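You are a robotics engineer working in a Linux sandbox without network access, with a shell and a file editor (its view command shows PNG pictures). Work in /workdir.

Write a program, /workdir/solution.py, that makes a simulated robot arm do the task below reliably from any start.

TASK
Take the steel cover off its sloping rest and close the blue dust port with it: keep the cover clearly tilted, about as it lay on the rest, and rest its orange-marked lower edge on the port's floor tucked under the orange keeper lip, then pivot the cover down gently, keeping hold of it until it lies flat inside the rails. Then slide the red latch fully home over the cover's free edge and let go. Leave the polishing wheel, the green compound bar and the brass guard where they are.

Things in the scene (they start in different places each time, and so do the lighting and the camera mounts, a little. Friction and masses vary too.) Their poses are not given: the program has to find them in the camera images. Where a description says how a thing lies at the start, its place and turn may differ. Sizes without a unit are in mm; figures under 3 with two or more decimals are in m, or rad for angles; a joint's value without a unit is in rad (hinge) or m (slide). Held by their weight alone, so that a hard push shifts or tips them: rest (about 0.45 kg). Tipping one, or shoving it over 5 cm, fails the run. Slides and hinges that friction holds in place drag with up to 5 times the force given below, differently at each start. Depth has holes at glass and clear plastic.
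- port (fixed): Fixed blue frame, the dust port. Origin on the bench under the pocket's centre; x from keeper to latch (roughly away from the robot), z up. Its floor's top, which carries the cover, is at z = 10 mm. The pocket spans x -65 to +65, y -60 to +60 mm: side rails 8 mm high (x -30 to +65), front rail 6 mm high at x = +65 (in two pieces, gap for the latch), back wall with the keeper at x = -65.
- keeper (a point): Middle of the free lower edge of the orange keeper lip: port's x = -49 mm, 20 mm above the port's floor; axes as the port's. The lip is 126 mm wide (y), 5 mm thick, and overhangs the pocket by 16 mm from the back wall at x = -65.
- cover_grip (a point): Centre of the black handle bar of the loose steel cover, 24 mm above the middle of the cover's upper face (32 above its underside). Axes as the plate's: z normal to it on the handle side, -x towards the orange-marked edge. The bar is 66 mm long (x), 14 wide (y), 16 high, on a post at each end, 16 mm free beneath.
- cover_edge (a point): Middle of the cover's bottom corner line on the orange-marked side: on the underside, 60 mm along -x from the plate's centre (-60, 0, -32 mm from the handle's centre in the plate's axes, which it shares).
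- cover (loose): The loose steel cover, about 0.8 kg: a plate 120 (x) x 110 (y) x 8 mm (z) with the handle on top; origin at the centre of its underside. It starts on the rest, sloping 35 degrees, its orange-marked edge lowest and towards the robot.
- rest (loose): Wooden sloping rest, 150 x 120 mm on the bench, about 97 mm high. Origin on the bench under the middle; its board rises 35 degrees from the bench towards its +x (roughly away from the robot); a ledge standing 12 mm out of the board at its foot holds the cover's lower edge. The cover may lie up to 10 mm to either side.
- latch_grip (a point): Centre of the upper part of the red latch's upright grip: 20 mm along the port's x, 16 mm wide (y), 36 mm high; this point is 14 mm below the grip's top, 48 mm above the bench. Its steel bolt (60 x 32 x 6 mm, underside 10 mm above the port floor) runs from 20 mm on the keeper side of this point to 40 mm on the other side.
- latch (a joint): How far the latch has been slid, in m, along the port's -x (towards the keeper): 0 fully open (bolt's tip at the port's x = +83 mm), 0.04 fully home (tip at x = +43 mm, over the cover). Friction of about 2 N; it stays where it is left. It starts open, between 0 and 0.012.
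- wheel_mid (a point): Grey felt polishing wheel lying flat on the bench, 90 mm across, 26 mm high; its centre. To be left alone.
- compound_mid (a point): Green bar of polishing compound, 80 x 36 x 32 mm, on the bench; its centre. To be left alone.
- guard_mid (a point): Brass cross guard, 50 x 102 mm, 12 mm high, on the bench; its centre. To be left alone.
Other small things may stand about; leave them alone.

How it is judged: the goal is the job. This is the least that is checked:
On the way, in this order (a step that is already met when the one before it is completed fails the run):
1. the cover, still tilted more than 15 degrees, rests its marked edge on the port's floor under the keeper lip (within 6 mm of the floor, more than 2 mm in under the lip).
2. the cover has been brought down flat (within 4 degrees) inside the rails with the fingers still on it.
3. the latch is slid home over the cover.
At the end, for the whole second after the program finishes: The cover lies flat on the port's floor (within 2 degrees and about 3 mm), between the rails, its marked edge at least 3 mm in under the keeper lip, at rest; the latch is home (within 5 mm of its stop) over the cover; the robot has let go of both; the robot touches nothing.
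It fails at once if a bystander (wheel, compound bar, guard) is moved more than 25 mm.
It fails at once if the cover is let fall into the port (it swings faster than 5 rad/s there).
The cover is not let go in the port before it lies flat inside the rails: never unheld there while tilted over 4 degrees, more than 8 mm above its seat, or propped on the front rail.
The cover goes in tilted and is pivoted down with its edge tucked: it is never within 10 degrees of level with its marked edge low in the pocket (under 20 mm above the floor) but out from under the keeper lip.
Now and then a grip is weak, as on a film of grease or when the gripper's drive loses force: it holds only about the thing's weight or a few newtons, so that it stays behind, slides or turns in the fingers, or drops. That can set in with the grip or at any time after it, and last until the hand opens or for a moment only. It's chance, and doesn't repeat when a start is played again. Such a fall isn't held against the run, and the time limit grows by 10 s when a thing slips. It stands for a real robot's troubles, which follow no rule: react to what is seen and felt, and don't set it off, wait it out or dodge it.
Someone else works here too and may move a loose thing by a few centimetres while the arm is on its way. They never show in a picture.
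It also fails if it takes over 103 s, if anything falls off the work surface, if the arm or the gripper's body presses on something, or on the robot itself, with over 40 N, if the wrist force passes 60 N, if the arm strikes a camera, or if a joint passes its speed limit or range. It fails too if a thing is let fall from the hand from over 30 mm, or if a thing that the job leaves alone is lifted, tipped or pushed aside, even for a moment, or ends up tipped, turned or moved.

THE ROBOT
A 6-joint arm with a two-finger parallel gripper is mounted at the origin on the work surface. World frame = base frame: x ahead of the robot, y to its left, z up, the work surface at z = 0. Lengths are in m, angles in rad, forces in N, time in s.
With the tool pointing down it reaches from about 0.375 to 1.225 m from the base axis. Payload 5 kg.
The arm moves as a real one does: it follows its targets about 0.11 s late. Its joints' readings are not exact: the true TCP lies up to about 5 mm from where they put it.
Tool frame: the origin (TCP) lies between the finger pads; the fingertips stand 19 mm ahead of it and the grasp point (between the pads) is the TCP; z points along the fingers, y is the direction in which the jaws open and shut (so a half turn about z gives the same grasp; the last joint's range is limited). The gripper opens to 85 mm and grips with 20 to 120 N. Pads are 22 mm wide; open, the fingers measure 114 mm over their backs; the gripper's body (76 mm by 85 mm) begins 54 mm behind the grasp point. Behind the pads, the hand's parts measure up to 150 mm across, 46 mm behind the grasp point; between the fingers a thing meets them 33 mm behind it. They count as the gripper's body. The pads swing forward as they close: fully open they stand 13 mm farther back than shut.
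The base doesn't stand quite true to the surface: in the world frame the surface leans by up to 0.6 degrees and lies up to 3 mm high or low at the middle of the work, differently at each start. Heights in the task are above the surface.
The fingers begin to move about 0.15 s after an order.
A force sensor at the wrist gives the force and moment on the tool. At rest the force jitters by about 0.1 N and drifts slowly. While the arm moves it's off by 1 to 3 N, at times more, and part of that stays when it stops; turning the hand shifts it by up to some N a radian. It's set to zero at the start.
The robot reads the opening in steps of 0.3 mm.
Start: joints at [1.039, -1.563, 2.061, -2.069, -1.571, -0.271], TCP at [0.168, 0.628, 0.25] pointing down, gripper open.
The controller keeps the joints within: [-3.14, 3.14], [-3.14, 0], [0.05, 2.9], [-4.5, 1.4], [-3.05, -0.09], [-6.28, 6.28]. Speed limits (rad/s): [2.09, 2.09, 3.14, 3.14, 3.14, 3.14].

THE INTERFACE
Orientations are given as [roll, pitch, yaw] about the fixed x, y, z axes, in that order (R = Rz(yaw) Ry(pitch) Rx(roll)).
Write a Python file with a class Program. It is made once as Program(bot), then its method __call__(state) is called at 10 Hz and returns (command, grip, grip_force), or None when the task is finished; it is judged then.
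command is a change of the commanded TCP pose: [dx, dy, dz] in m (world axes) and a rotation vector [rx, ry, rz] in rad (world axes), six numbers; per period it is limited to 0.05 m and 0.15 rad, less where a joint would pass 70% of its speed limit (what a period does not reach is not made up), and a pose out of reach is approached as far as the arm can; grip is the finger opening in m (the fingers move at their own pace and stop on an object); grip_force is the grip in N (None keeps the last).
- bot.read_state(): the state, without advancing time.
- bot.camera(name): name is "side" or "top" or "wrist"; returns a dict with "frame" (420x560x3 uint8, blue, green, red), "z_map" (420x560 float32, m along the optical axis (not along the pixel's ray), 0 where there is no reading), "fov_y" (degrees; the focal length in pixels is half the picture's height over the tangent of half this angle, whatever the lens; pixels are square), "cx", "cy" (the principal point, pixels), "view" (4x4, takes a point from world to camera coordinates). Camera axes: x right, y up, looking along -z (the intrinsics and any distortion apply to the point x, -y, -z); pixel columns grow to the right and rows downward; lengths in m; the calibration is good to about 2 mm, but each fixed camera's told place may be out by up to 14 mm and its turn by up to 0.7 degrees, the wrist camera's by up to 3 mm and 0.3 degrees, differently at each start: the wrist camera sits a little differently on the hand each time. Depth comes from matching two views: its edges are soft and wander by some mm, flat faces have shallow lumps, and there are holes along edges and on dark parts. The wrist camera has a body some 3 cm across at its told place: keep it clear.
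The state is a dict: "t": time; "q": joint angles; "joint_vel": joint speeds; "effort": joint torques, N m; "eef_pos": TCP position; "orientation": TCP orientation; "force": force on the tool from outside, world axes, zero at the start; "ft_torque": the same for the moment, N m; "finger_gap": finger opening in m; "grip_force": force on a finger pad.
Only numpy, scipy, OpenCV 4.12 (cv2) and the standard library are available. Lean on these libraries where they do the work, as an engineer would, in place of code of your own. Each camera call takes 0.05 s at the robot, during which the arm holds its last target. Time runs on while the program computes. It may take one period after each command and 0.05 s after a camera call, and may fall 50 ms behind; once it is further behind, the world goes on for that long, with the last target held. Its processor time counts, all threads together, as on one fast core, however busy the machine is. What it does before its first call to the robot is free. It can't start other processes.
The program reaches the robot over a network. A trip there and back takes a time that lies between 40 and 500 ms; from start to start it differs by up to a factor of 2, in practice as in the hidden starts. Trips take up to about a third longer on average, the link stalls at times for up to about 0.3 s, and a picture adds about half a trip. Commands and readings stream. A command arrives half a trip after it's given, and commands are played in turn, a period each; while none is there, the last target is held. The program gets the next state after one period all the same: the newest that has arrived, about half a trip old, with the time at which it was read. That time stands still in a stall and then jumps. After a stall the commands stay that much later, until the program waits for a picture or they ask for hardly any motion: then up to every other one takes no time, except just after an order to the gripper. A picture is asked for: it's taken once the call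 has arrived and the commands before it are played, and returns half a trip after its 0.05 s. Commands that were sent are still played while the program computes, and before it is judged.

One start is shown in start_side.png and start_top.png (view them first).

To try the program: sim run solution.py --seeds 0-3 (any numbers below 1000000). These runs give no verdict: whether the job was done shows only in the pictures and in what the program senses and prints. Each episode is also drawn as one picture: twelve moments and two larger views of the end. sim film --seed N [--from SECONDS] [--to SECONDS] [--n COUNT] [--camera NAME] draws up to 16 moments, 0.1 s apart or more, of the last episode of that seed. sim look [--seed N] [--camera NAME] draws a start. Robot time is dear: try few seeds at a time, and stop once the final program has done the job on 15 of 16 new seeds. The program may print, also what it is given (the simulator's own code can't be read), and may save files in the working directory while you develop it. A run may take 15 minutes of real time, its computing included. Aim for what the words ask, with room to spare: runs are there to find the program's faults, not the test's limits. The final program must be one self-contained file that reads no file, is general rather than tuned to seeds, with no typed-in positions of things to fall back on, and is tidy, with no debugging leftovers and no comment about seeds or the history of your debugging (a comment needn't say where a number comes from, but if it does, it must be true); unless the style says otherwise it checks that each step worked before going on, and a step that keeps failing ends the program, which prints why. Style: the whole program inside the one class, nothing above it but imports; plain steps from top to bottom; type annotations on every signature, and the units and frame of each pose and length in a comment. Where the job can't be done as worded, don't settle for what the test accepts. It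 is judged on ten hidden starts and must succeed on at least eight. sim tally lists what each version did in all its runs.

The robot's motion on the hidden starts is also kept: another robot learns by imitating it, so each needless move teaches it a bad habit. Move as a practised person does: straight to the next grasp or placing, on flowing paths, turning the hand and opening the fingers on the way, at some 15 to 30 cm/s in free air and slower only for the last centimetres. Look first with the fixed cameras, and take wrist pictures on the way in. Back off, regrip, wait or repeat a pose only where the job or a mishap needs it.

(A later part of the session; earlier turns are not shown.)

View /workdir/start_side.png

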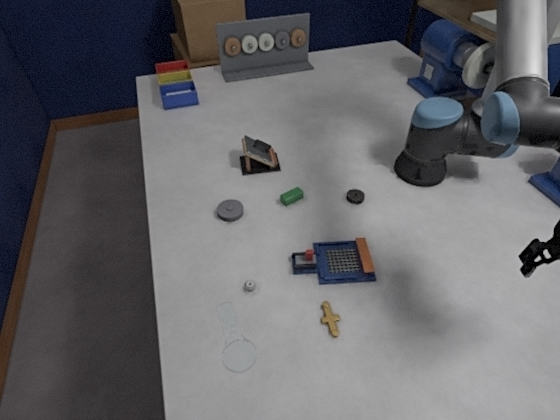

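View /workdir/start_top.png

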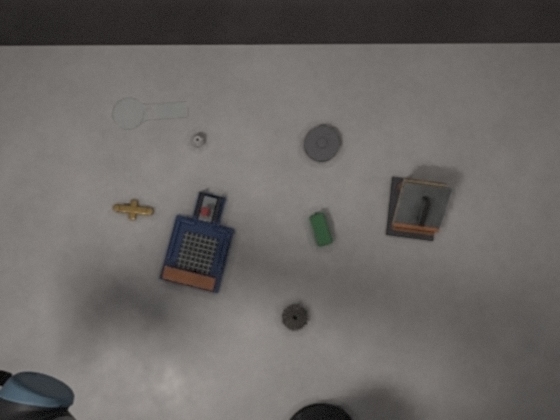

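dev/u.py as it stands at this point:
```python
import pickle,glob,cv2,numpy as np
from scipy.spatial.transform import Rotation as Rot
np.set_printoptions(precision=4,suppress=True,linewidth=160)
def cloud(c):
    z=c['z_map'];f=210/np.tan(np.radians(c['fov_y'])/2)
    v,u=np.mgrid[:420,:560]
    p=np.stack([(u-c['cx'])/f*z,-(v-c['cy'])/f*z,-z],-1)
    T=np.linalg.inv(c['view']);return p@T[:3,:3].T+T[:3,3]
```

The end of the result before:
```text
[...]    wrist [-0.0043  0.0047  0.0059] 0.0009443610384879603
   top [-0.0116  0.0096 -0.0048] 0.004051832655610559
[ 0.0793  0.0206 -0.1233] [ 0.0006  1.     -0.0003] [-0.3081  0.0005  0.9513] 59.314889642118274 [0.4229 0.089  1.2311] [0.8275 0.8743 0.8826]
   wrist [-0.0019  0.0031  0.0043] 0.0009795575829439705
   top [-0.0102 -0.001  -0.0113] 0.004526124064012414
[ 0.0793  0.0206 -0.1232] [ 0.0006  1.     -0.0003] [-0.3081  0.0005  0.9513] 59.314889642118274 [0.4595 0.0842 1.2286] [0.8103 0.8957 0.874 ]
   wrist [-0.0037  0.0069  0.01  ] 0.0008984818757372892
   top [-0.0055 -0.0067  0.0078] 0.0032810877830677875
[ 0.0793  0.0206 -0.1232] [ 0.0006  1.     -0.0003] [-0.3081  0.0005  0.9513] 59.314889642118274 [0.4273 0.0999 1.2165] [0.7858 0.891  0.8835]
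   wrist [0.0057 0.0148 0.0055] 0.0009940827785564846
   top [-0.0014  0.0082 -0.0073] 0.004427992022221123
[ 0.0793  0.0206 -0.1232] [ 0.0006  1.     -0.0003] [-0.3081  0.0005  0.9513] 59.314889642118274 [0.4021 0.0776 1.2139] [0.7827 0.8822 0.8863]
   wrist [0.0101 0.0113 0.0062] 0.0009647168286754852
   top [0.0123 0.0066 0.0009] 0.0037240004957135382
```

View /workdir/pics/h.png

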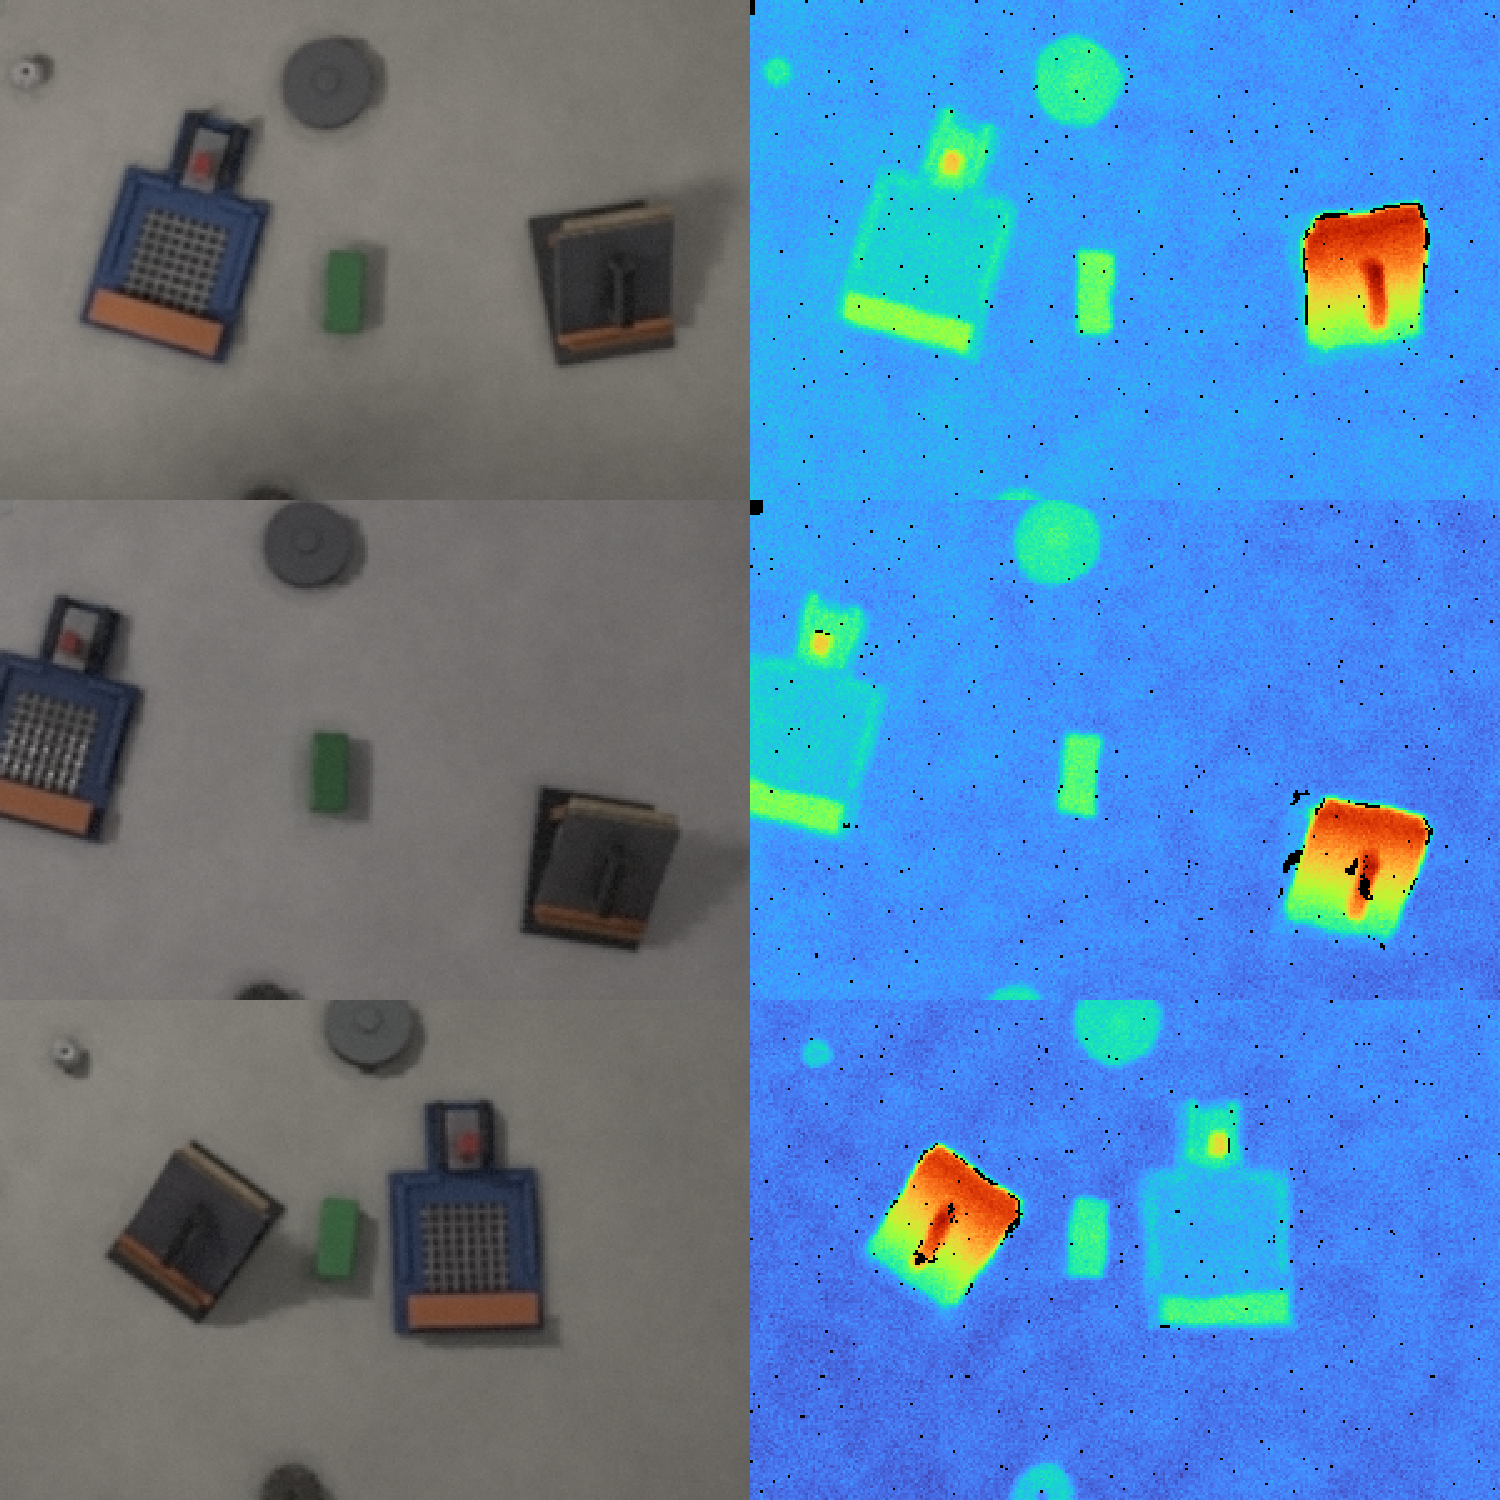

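```bash
cd /workdir; cat > dev/cap2.py <<'E'
import numpy as np, pickle, os, cv2
from scipy.spatial.transform import Rotation as Rot
np.set_printoptions(precision=4,suppress=True,linewidth=160)
def cloud(c):
    z=c['z_map'];f=210/np.tan(np.radians(c['fov_y'])/2)
    v,u=np.mgrid[:420,:560]
    p=np.stack([(u-c['cx'])/f*z,-(v-c['cy'])/f*z,-z],-1)
    T=np.linalg.inv(c['view']);return p@T[:3,:3].T+T[:3,3]
def plane(p,tol):
    m=np.ones(len(p),bool)
    for t in (tol*6,tol*4,tol*3,tol*2,tol,tol,tol):
        A=np.c_[p[:,:2],np.ones(len(p))];k=np.linalg.lstsq(A[m],p[m,2],rcond=None)[0];m=abs(A@k-p[:,2])<t
    return k
def big(m):
    n,l,s,_=cv2.connectedComponentsWithStats(m.astype(np.uint8));return l==1+np.argmax(s[1:,4])
def Rc(yaw,t): return Rot.from_euler('ZY',[yaw,-t])
DOWN=Rot.from_euler('x',np.pi)
class Program:
    def __init__(s,bot):
        s.bot=bot;s.g=s.run();s.log=[];s.pics={};s.grip=.085
    def __call__(s,st):
        s.st=st
        c=next(s.g,None)
        if c is None:
            pickle.dump((s.pics,s.log),open(f'/workdir/data/w_{s.tag}.pkl','wb'));return None
        s.log.append((st,s.p.copy(),s.R.as_rotvec(),s.grip))
        return c,s.grip,100
    def move(s,p,R,v=.25,wait=0):
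        p0,R0=s.p.copy(),s.R;w=(R*R0.inv()).as_rotvec()
        n=int(max(np.linalg.norm(p-p0)/v,np.linalg.norm(w)/.8)*15)+3
        for i in range(1,n+1):
            u=i/n;u=u*u*(3-2*u);pn=p0+u*(p-p0);Rn=Rot.from_rotvec(w*u)*R0
            c=np.r_[pn-s.p,(Rn*s.R.inv()).as_rotvec()];s.p,s.R=pn,Rn;yield c
        for i in range(wait): yield np.zeros(6)
    def pic(s,n,cam='wrist'):
        c=s.bot.camera(cam);c['st']=s.bot.read_state();c['cmd']=(s.p.copy(),s.R.as_matrix());s.pics[n]=c;return c
    def run(s):
        s.p=s.st['eef_pos'].copy();s.R=Rot.from_euler('xyz',s.st['orientation'])
        c=s.pic('top','top');s.tag=int(c['cx']*1000)%1000*1000+int(abs(c['view'][0,3])*1e5)%1000;P=cloud(c);ok=(c['z_map']>0)&(P[...,0]>.35)&(P[...,0]<1)&(abs(P[...,1])<.55)
        k=plane(P[ok][::20],.008);h=P[...,2]-P[...,:2]@k[:2]-k[2]
        b,g,r=np.moveaxis(c['frame'].astype(float),2,0)
        blue=big(ok&(b>r*1.4)&(h<.05));pc=P[blue].mean(0)
        near=np.linalg.norm(P[...,:2]-pc[:2],axis=2)<.13
        kp=P[big(ok&near&(r>1.4*g)&(g>1.2*b)&(h<.045))];kc=kp.mean(0);ax=np.linalg.svd(kp[:,:2]-kc[:2])[2][1];ax*=np.sign(ax[0]);py=np.arctan2(ax[1],ax[0])
        port=np.r_[kc[:2]+ax*.065,0]
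        cv=big(ok&(h>.045));cp=P[cv];k=plane(cp,.004);cy=np.arctan2(k[1],k[0]);print(s.tag,port,py,cy,np.degrees(np.arctan(np.hypot(*k[:2]))))
        cc=cp.mean(0);cc[2]=h[cv].mean()
        R=Rc(py,0);yield from s.move(port+R.apply([0,0,.17]),R*DOWN)
        s.pic('port0');yield from s.move(s.p,s.R,wait=2);s.pic('port1')
        yield from s.move(s.p+[0,0,.06],s.R)
        R=Rc(cy,np.radians(35));yield from s.move(cc+R.apply([-.015,0,.17]),R*DOWN,wait=3)
        c=s.pic('cov0')
        P=cloud(c);ok=(c['z_map']>.2)&(np.linalg.norm(P[...,:2]-cc[:2],axis=2)<.1)&(P[...,2]>.04);k=plane(P[ok],.002)
        n=np.r_[-k[:2],1];n/=np.linalg.norm(n);d=(P[...,2]-P[...,:2]@k[:2]-k[2])*n[2];cy=np.arctan2(k[1],k[0]);R=Rc(cy,np.radians(35))
        hp=R.inv().apply(P[big(ok&(d>.022)&(d<.04))]);g=R.apply(np.r_[(np.percentile(hp[:,:2],3,axis=0)+np.percentile(hp[:,:2],97,axis=0))/2,0]);g+=n*(k[2]*n[2]+.024)
        print(cy,np.degrees(np.arccos(n[2])),g,cc,np.ptp(hp,axis=0))
        s.grip=.05
        yield from s.move(g+n*.07,R*DOWN,wait=3);s.pic('cov1')
        yield from s.move(g+n*.001,R*DOWN,.1,wait=3);s.pic('cov2')
        s.grip=0;yield from s.move(s.p,s.R,wait=10);s.pic('held0')
        yield from s.move(s.p+n*.03+[0,0,.06],s.R,wait=3);s.pic('held1')
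        R=Rc(py,np.radians(35));yield from s.move(port+Rc(py,0).apply([.02,0,.18]),R*DOWN,wait=3);s.pic('held2')
        yield from s.move(port+Rc(py,0).apply([.0,0,.11]),R*DOWN,wait=3);s.pic('held3')
        yield np.zeros(6)
E
sim run dev/cap2.py --seeds 2-4; ls data pics
```

```text
seed 2: ran (25.57 s)
  peaks (forces smoothed over 0.04 s; joint_speed as a share of its limit): {'wrist_N': 10.14, 'joint_speed': 0.41}
  printed:
    158767 [0.5766 0.2817 0.    ] -0.2467235215129522 -0.1501987326034278 34.586142358927475
    -0.15966404949856883 34.9627321753145 [ 0.4272 -0.2695  0.0846] [ 0.4687 -0.2661  0.0768] [0.0698 0.0145 0.012 ]
seed 3: ran (24.36 s, 0.05 s of it while the program computed)
  peaks (forces smoothed over 0.04 s; joint_speed as a share of its limit): {'wrist_N': 9.18, 'joint_speed': 0.35}
  printed:
    158128 [ 0.5508 -0.1207  0.    ] 0.04290834255918223 -0.6314251407612659 33.629958756849284
    -0.5881678180713484 35.501122522886 [0.5488 0.1715 0.0873] [0.5685 0.146  0.0784] [0.0685 0.0151 0.0122]
seed 4: ran (23.58 s)
  peaks (forces smoothed over 0.04 s; joint_speed as a share of its limit): {'wrist_N': 8.92, 'joint_speed': 0.44}
  printed:
    158288 [0.5506 0.1458 0.    ] -0.2593562690694121 -0.12490377945270875 32.94639880258527
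    -0.13443813296128654 34.4767208644439 [ 0.4577 -0.2056  0.0948] [ 0.4764 -0.2043  0.0773] [0.0685 0.0163 0.0121]
seed 2 drawn, picture: /workdir/pics/film_11_2.png
seed 3 drawn, picture: /workdir/pics/film_11_3.png
seed 4 drawn, picture: /workdir/pics/film_11_4.png
3 run
data:
s0_876.pkl
s1_1182.pkl
s2_1184.pkl
s3_1180.pkl
s4_1185.pkl
s5_1715.pkl
s6_1712.pkl
s7_1718.pkl
w_158128.pkl
w_158288.pkl
w_158767.pkl

pics:
all_side.png
all_top.png
film_11_2.png
film_11_3.png
film_11_4.png
h.png
look_1.png
look_2.png
look_3.png
```

```bash
cd /workdir; cat > dev/v3.py <<'E'
from u import *
import sys
for f in sorted(glob.glob('data/w_*.pkl')):
    pics,log=pickle.load(open(f,'rb'))
    ns=['port1','cov0','cov1','held1','held2','held3']
    def dep(c):
        h=cv2.applyColorMap(np.clip((c['z_map']-.08)/.3*255,0,255).astype(np.uint8),cv2.COLORMAP_TURBO);h[c['z_map']==0]=0;return h
    cv2.imwrite('pics/'+f[5:-4]+'.png',np.vstack([np.hstack([g(pics[n]) for n in nn]) for nn in(ns[:3],ns[3:]) for g in(lambda c:c['frame'],dep)]))
    for n,c in pics.items():
        st=c['st'];print(n,round(st['t'],2),(st['eef_pos']-c['cmd'][0])*1e3,(Rot.from_euler('xyz',st['orientation'])*Rot.from_matrix(c['cmd'][1]).inv()).as_rotvec(),st['force'],st['ft_torque'],st['finger_gap'],st['grip_force'],c['z_map'][c['z_map']>0].min())
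E
python3 dev/v3.py
```

View /workdir/pics/w_158767.png

View /workdir/pics/w_158288.png

View /workdir/pics/film_11_3.png

```text
top 0.34 [0.0016 0.0005 0.001 ] [ 0. -0. -0.] [-0.0394  0.103  -0.0681] [ 0.0074  0.0117 -0.0116] 0.085492 0.0 0.6224653
port0 6.16 [-0.0689  0.1288  0.009 ] [0.     0.     0.0002] [ 0.1985 -1.0798 -0.1447] [-0.0382 -0.0055 -0.012 ] 0.084956 0.0 0.07014821
port1 7.25 [ 0.0025 -0.0017  0.0021] [-0. -0. -0.] [ 0.2099 -0.8885 -0.1526] [-0.0319 -0.0059  0.0063] 0.084956 0.0 0.07032971
cov0 10.98 [ 0.0003  0.0024 -0.0019] [-0.  0.  0.] [-0.3021 -1.5038  0.2854] [ 0.6757  0.941  -0.0108] 0.084956 0.0 0.0701934
cov1 12.52 [ 0.0018 -0.0019 -0.0045] [-0.  0. -0.] [-0.3081 -1.3812  0.3067] [0.619  0.9791 0.0034] 0.050116 0.0 0.070463635
cov2 14.67 [ 0.     -0.0022 -0.002 ] [-0.  0. -0.] [-0.3278 -1.248   0.3191] [ 0.6444  0.9676 -0.0027] 0.050116 0.0 0.070596226
held0 16.52 [ 0.1521 -0.0247  0.2019] [-0.     -0.0005 -0.0001] [-0.9616 -2.1556  3.2351] [ 0.3223  0.696  -0.1591] 0.012328 97.46585726737976 0.070522375
held1 18.18 [-0.5747 -0.0358 -0.7861] [-0.0001  0.0018  0.0002] [-0.1553 -1.3754 -7.7495] [1.3844 2.046  0.0044] 0.012328 97.54909157752991 0.070403695
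held2 21.13 [-0.4918  0.3111 -0.7897] [ 0.0009  0.0016 -0.0002] [ 0.1359 -0.8868 -7.5834] [-0.149   2.4664  0.0088] 0.012328 97.57728695869446 0.0703952
held3 22.65 [-0.4608  0.3054 -0.6185] [ 0.0009  0.0014 -0.0002] [ 0.1819 -1.0685 -7.2827] [-0.1411  2.4801 -0.0154] 0.012328 97.56287455558777 0.070681974
top 0.36 [0.0027 0.0012 0.0025] [ 0. -0. -0.] [ 0.0524 -0.0923  0.0417] [ 0.0113 -0.0042 -0.008 ] 0.085492 0.0 0.64046055
port0 5.0 [-0.0184  0.02   -0.0032] [-0.      0.      0.0001] [ 0.5734  3.1732 -0.0093] [ 0.0579 -0.0243 -0.0339] 0.084956 0.0 0.067771144
port1 6.0 [0.0007 0.0015 0.0003] [-0. -0.  0.] [ 0.6686  3.2161 -0.1103] [ 0.0842 -0.0186 -0.0399] 0.084956 0.0 0.06882713
cov0 10.01 [ 0.0001 -0.0033  0.0026] [-0. -0. -0.] [ 0.2142  2.9098 -1.0636] [0.2172 1.1763 0.0285] 0.084956 0.0 0.06901371
cov1 11.5 [ 0.0018  0.0052 -0.0067] [0. 0. 0.] [-0.0392  2.9364 -1.0197] [0.2184 1.1848 0.0261] 0.050116 0.0 0.06818892
cov2 13.62 [0.0023 0.0004 0.0002] [ 0. -0.  0.] [-0.0004  3.0248 -0.9863] [0.2335 1.189  0.0158] 0.050116 0.0 0.06854818
held0 15.43 [ 0.1475 -0.1352  0.2211] [-0.0005 -0.0005  0.0002] [0.5372 3.8905 2.2222] [0.0888 0.6072 0.1265] 0.012060000000000001 97.73262977600098 0.070090905
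held1 17.08 [-0.3357  0.4429 -0.752 ] [ 0.0013  0.0011 -0.0002] [-0.0572  2.8506 -8.8819] [0.378  2.4999 0.0177] 0.012060000000000001 97.37313866615295 0.06977058
held2 20.35 [-0.6019  0.0269 -0.8501] [0.0001 0.0019 0.0001] [ 0.0866  2.9507 -8.8368] [0.7282 2.4095 0.0143] 0.012060000000000001 97.40931272506714 0.06995958
held3 21.87 [-0.5777  0.0191 -0.6886] [0.0001 0.0018 0.0001] [ 0.1525  3.2387 -8.538 ] [0.7232 2.4071 0.0138] 0.012060000000000001 97.4097490310669 0.07007347
top 0.3 [ 0.003  -0.0008  0.0015] [ 0. -0. -0.] [ 0.0702 -0.0815 -0.0059] [ 0.0005 -0.0009  0.0155] 0.085492 0.0 0.61969095
port0 4.34 [-0.0233  0.014  -0.0054] [-0.      0.      0.0002] [-1.278  -0.4686 -0.0083] [-0.0075 -0.0195 -0.0071] 0.084956 0.0 0.073129535
port1 5.33 [-0.0006  0.0015 -0.0009] [-0.  0.  0.] [-1.3578 -0.4545  0.0852] [-0.0048 -0.0195 -0.0196] 0.084956 0.0 0.073312275
cov0 10.48 [ 0.0001 -0.0004 -0.0009] [ 0. -0. -0.] [-1.448  -0.5215 -0.3308] [ 0.1455  1.1541 -0.0059] 0.084956 0.0 0.07330421
cov1 12.02 [ 0.0017  0.0022 -0.0041] [ 0. -0.  0.] [-1.4916 -0.5657 -0.1026] [ 0.1497  1.1797 -0.0207] 0.050116 0.0 0.07360911
cov2 14.09 [ 0.0012  0.001  -0.0009] [ 0. -0. -0.] [-1.4931 -0.6238 -0.1866] [0.1648 1.1668 0.0061] 0.050116 0.0 0.0731979
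held0 15.95 [ 0.1167 -0.1053  0.179 ] [-0.0004 -0.0004  0.0001] [-1.1269  0.3679  3.1703] [0.1836 0.5945 0.1325] 0.012060000000000001 97.62098908424377 0.07267756
held1 17.6 [-0.3017  0.5614 -0.806 ] [ 0.0016  0.001  -0.0002] [-1.4668 -0.5041 -9.1211] [0.3879 2.657  0.0225] 0.012060000000000001 97.49286890029907 0.07371207
held2 22.21 [-0.6645 -0.1173 -1.0206] [-0.0004  0.0022  0.0002] [-1.5133 -0.6789 -8.9849] [0.6656 2.5796 0.0052] 0.012060000000000001 97.65058636665344 0.07332326
held3 23.82 [-0.6502 -0.1266 -0.8643] [-0.0004  0.002   0.0002] [-1.6967 -0.5332 -8.8725] [0.6764 2.579  0.0066] 0.012060000000000001 97.6511299610138 0.0735962
```

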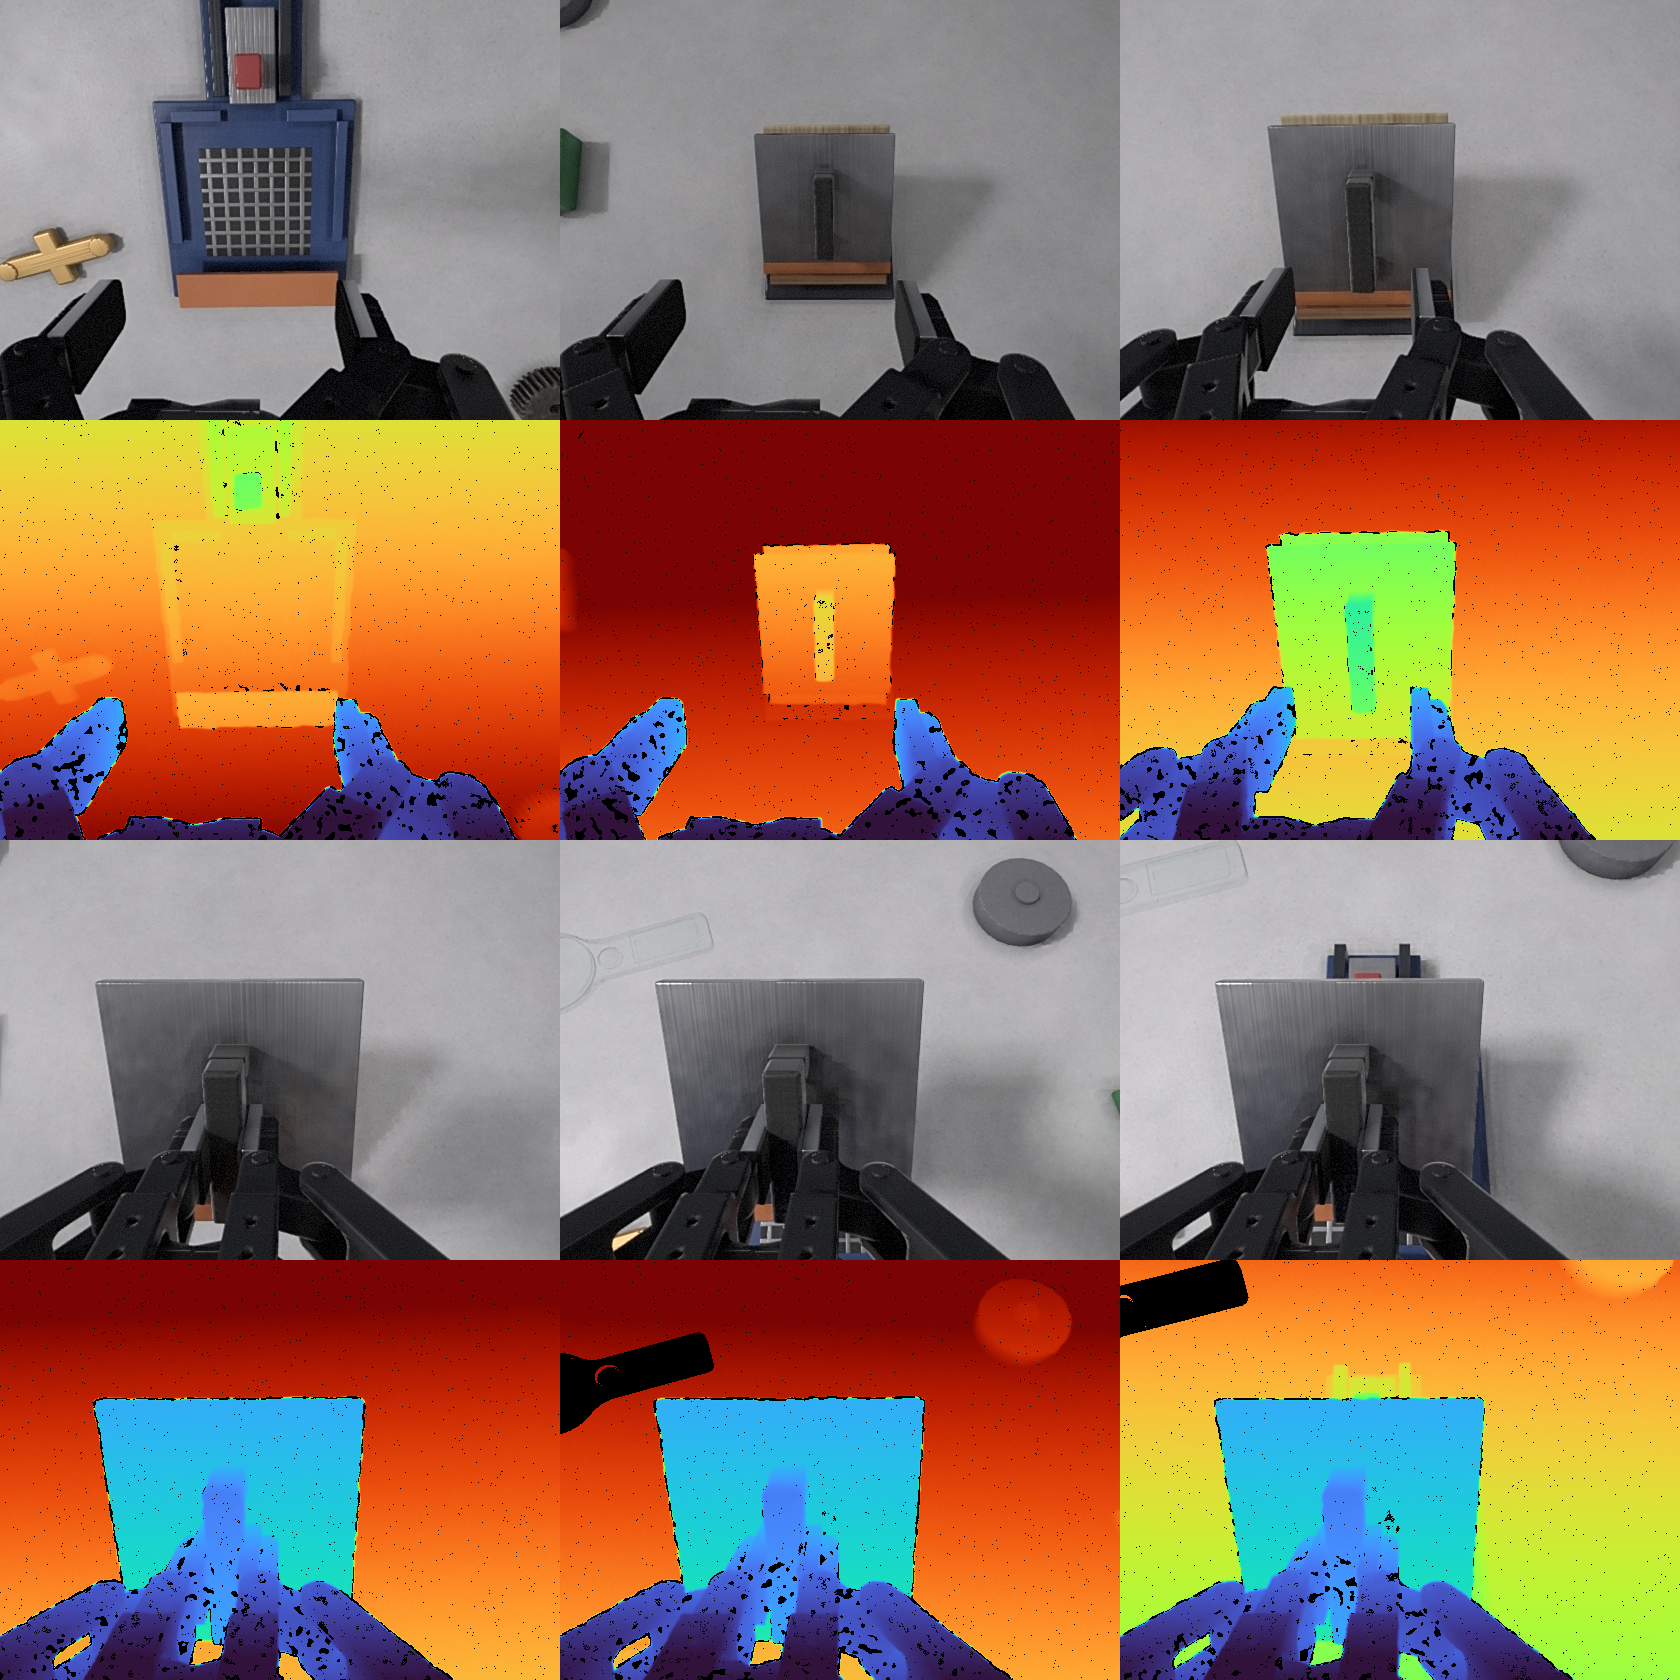

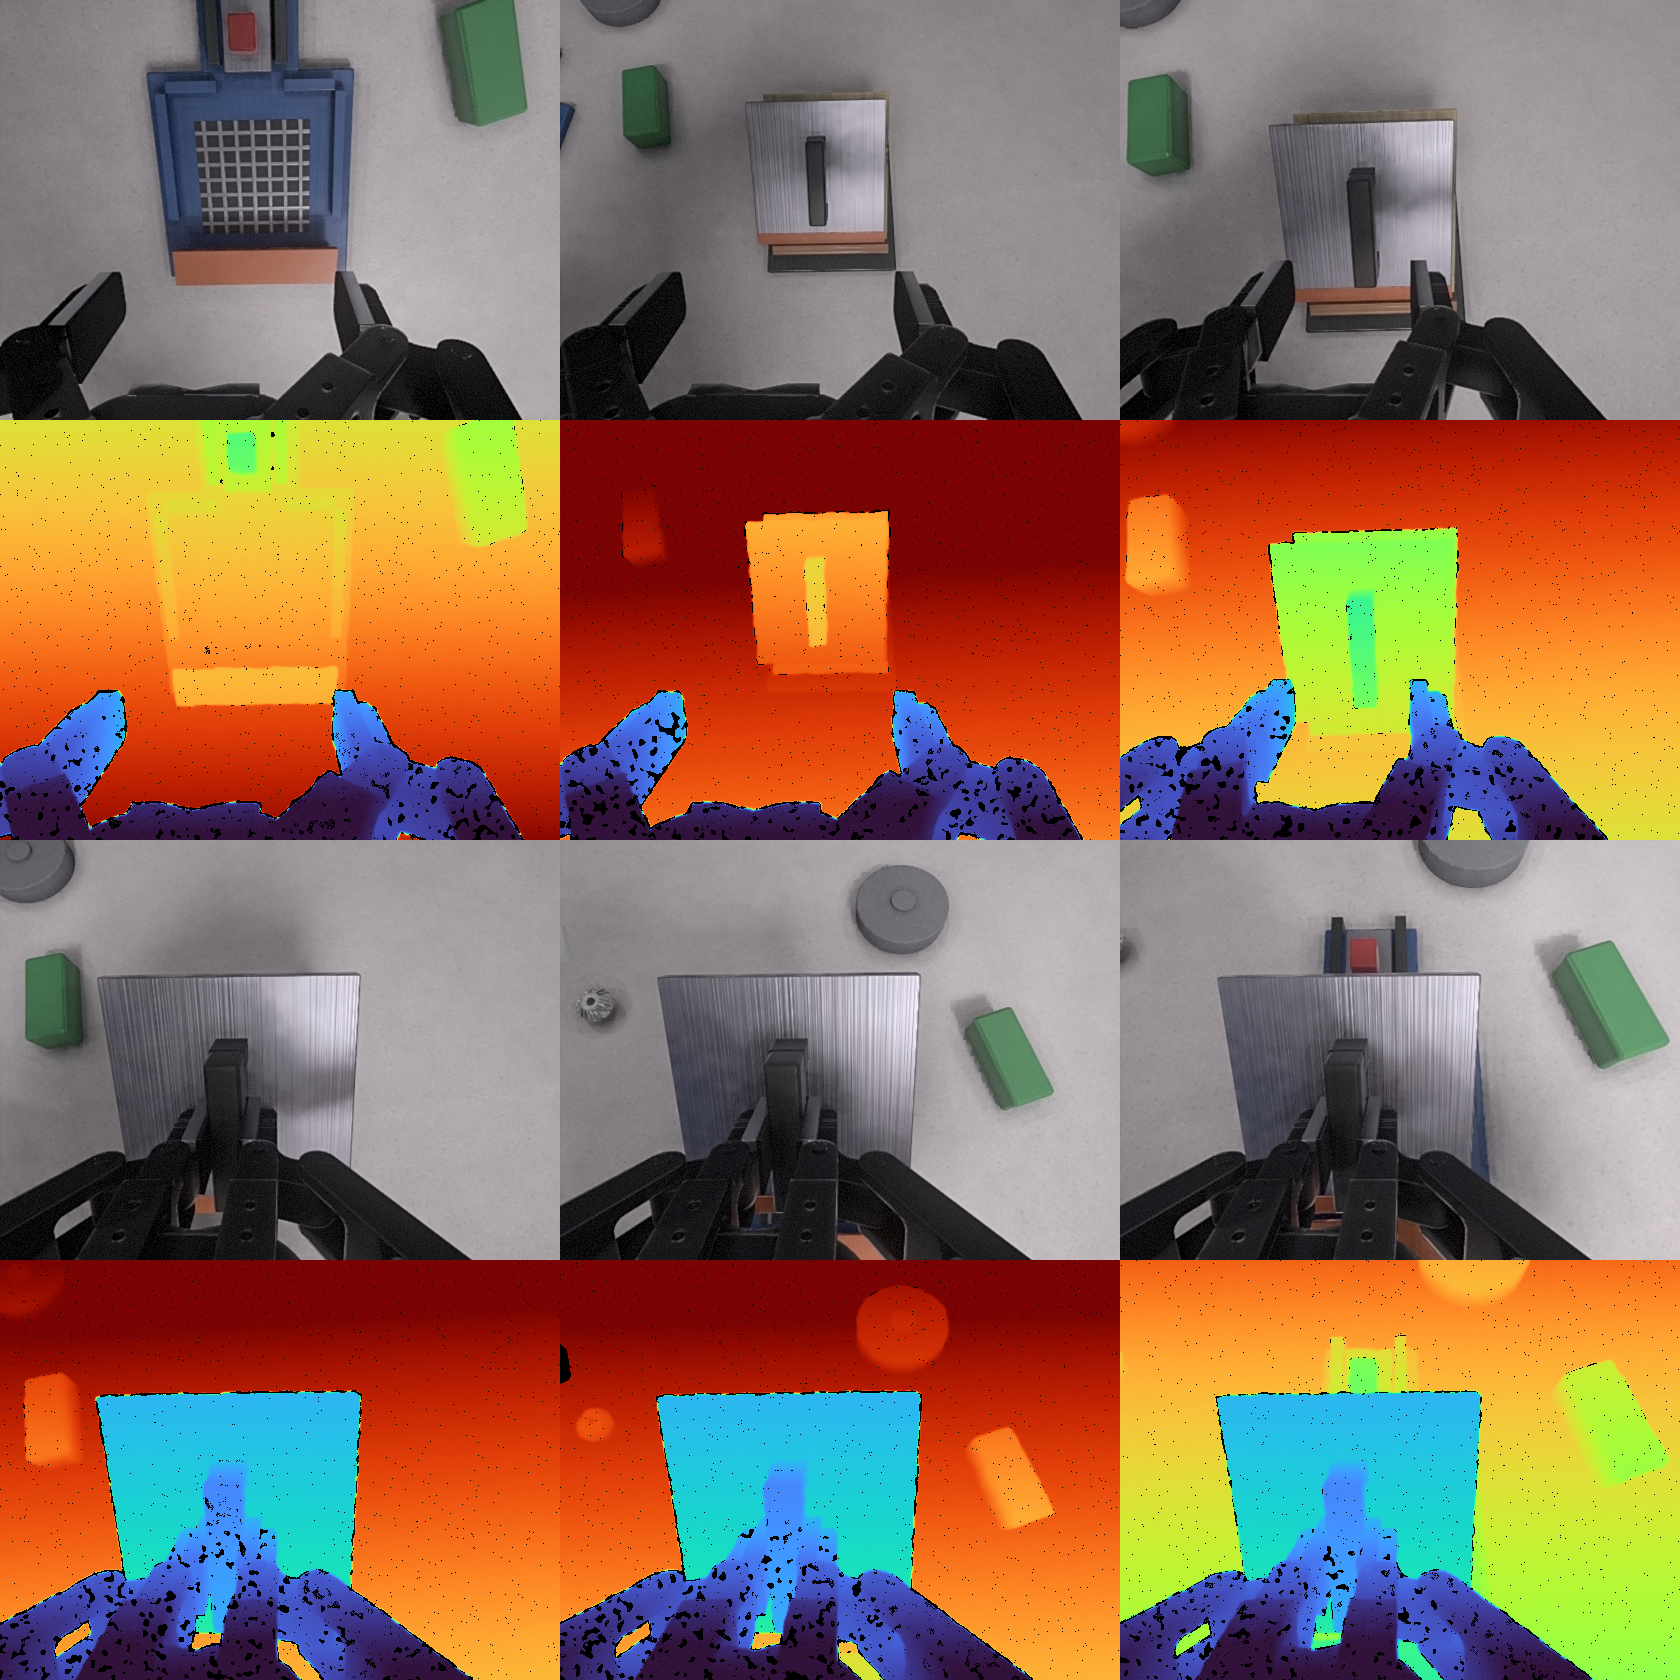

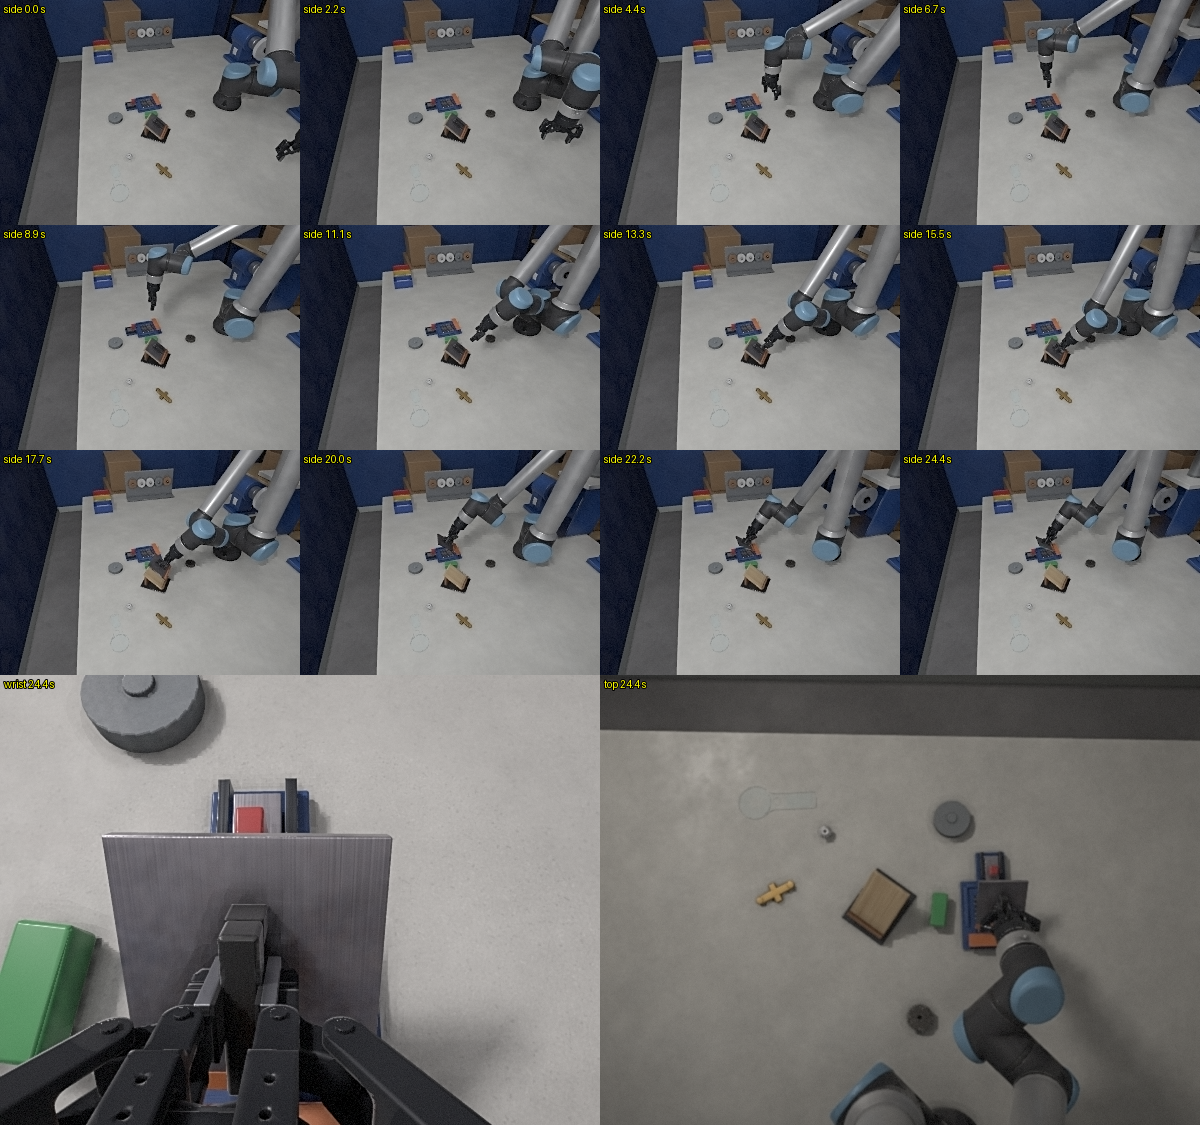

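```bash
cd /workdir; cat > dev/v4.py <<'E'
from u import *
from cap2 import plane,big
from scipy.interpolate import griddata
out=[]
for f in sorted(glob.glob('data/w_*.pkl')):
    pics,log=pickle.load(open(f,'rb'))
    q=np.array([l[0]['q'] for l in log]);print(q.min(0),q.max(0))
    for n in pics:
        c=pics[n];P=cloud(c);ok=(c['z_map']>.2)&(P[...,2]<.02)&(P[...,0]<1);k=plane(P[ok][::5],.002);m=P[ok].mean(0);print('  ',n,k,'z at .55,0',k@[.55,0,1],'at mean',m[:2],k@[m[0],m[1],1])
    c=pics['port1'];P=cloud(c);ok=(c['z_map']>.2)&(P[...,2]<.02);k=plane(P[ok][::5],.002);h=P[...,2]-P[...,:2]@k[:2]-k[2]
    b,g,r=np.moveaxis(c['frame'].astype(float),2,0);o=big((r>1.3*g)&(g>1.1*b)&(h>.025)&(h<.04)|((c['z_map']==0)&(r>1.3*g)&(g>1.1*b)))
    T=np.linalg.inv(c['view']);c1=dict(c);c1['z_map']=np.ones((420,560));D=cloud(c1)-T[:3,3];O=T[:3,3]
    hk=np.median(h[o]);t=(k[2]+hk+O[:2]@k[:2]-O[2])/(D[...,2]-D[...,:2]@k[:2]);Q=O+D*t[...,None]
    rect=cv2.minAreaRect((Q[o][:,:2]*1000).astype(np.float32));print('keeper',hk,rect,c['frame'][o].mean(0))
    red=big((r>1.7*g)&(h>.04));print('red',np.median(h[red]),c['frame'][red].mean(0))
    a=np.radians(rect[2]+(0 if rect[1][0]<rect[1][1] else -90));R=Rot.from_euler('z',a);org=np.r_[np.array(rect[0])/1000,0]+R.apply([.063,0,0])
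    L=R.inv().apply(np.c_[P.reshape(-1,3)[:,:2],h.ravel()]-org)
    X,Y=np.meshgrid(np.arange(170,-100,-.4)/1e3,np.arange(100,-100,-.4)/1e3,indexing='ij')
    v=c['z_map'].ravel()>.2;idx=griddata(L[v,:2],np.flatnonzero(v),(X,Y),'nearest')
    im=c['frame'].reshape(-1,3)[idx];hh=cv2.applyColorMap(np.clip(h.ravel()[idx]/.065*255,0,255).astype(np.uint8),cv2.COLORMAP_TURBO)
    out.append(np.vstack([im,hh]))
    for y in(0,.012,.02,.024,.04,.062): 
        s=v&(abs(L[:,1]-y)<.001);print(y,[int(np.median(L[s&(abs(L[:,0]-x)<.002),2])*1e3+.5) if (s&(abs(L[:,0]-x)<.002)).any() else -1 for x in np.arange(-.09,.16,.008)])
cv2.imwrite('pics/h.png',np.hstack(out))
cv2.imwrite('pics/z.png',np.vstack([cv2.resize(pics['port1']['frame'][20:330,120:390],None,fx=3,fy=3,interpolation=2),cv2.resize(pics['cov0']['frame'][100:320,160:430],None,fx=3,fy=3,interpolation=2)]))
E
python3 dev/v4.py
```

View /workdir/pics/h.png

View /workdir/pics/z.png

```text
[-0.7405 -1.9378  2.0612 -3.1967 -2.0582 -0.6843] [ 1.039  -1.3627  2.6514 -2.0674 -1.1545  0.8588]
   top [ 0.0073 -0.0047 -0.0025] z at .55,0 0.0015702020323800775 at mean [0.5168 0.0882] 0.0009102136246184373
   port0 [ 0.0147 -0.0006 -0.0077] z at .55,0 0.0003412562354200635 at mean [ 0.5452 -0.1531] 0.00035744323105414005
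   port1 [ 0.0147 -0.0007 -0.0078] z at .55,0 0.00030146806057563136 at mean [ 0.5457 -0.1544] 0.0003421680487170767
   cov0 [ 0.0144  0.002  -0.0058] z at .55,0 0.002156613561547168 at mean [0.5746 0.1129] 0.0027393169600093623
   cov1 [ 0.0145  0.0013 -0.0062] z at .55,0 0.0017822295990051907 at mean [0.596  0.1025] 0.002578818596055882
   cov2 [ 0.0144  0.0007 -0.0066] z at .55,0 0.0013814020991981812 at mean [0.6178 0.0822] 0.002416006690122742
   held0 [ 0.0143  0.0007 -0.0065] z at .55,0 0.0013579949749375243 at mean [0.6137 0.0851] 0.0023291391380196036
   held1 [ 0.0148  0.0011 -0.0061] z at .55,0 0.0020396738679801345 at mean [0.6244 0.0737] 0.0032178014916232935
   held2 [ 0.0141 -0.0079 -0.0077] z at .55,0 3.880374525850206e-05 at mean [ 0.7176 -0.1709] 0.0037432169874556352
   held3 [ 0.0139 -0.008  -0.0081] z at .55,0 -0.0004725262103650388 at mean [ 0.6663 -0.1736] 0.0025322104839735245
keeper 0.0349875405050119 ((490.0346374511719, -117.73506164550781), (30.376880645751953, 124.87879180908203), 3.4490251541137695) [ 77.8927 105.6545 166.68  ]
red 0.06191715897376267 [ 70.9503  69.8952 144.291 ]
Traceback (most recent call last):
  File "/workdir/dev/v4.py", line 20, in <module>
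    im=c['frame'].reshape(-1,3)[idx];hh=cv2.applyColorMap(np.clip(h.ravel()[idx]/.065*255,0,255).astype(np.uint8),cv2.COLORMAP_TURBO)
       ~~~~~~~~~~~~~~~~~~~~~~~~^^^^^
IndexError: arrays used as indices must be of integer (or boolean) type
```

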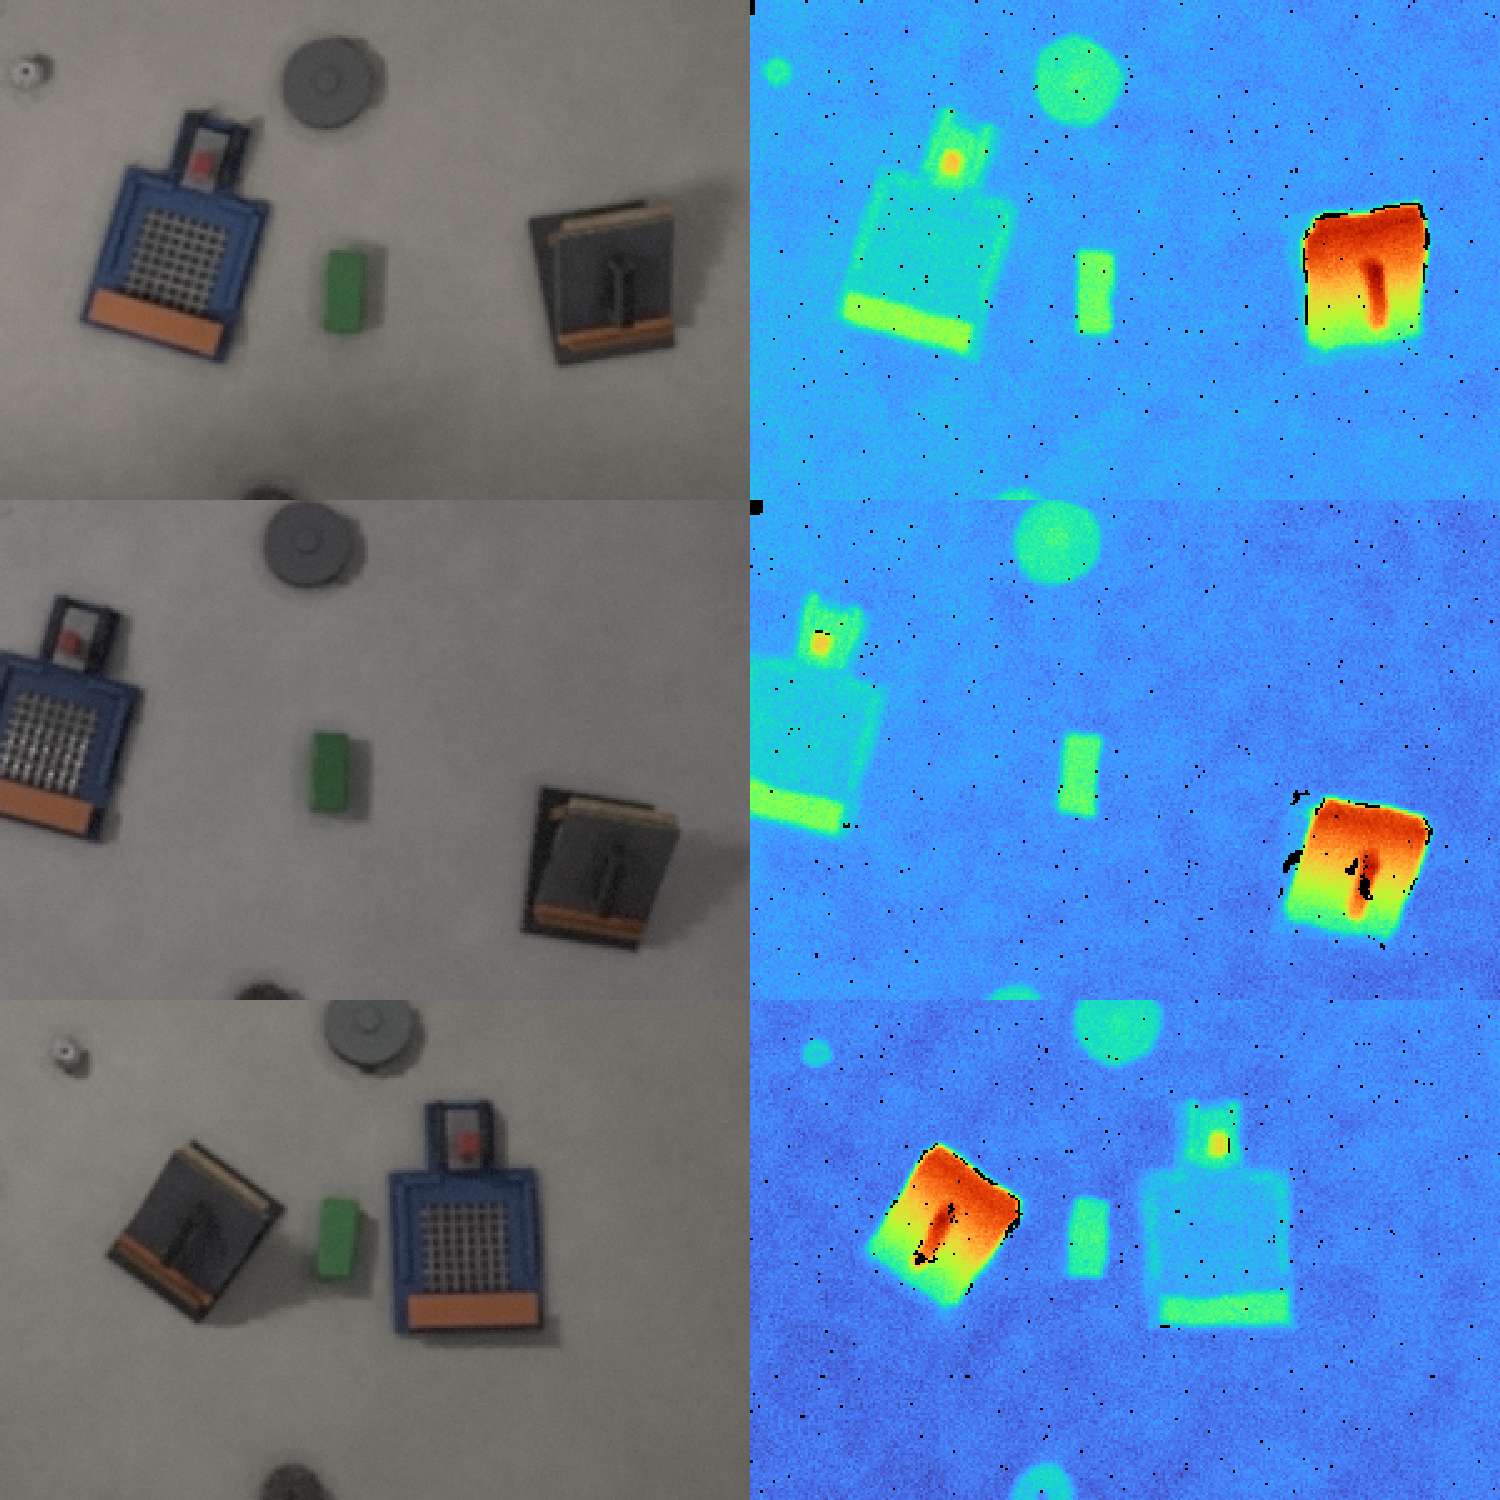

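```text
The path /workdir/pics/z.png does not exist. Please provide a valid path.
```

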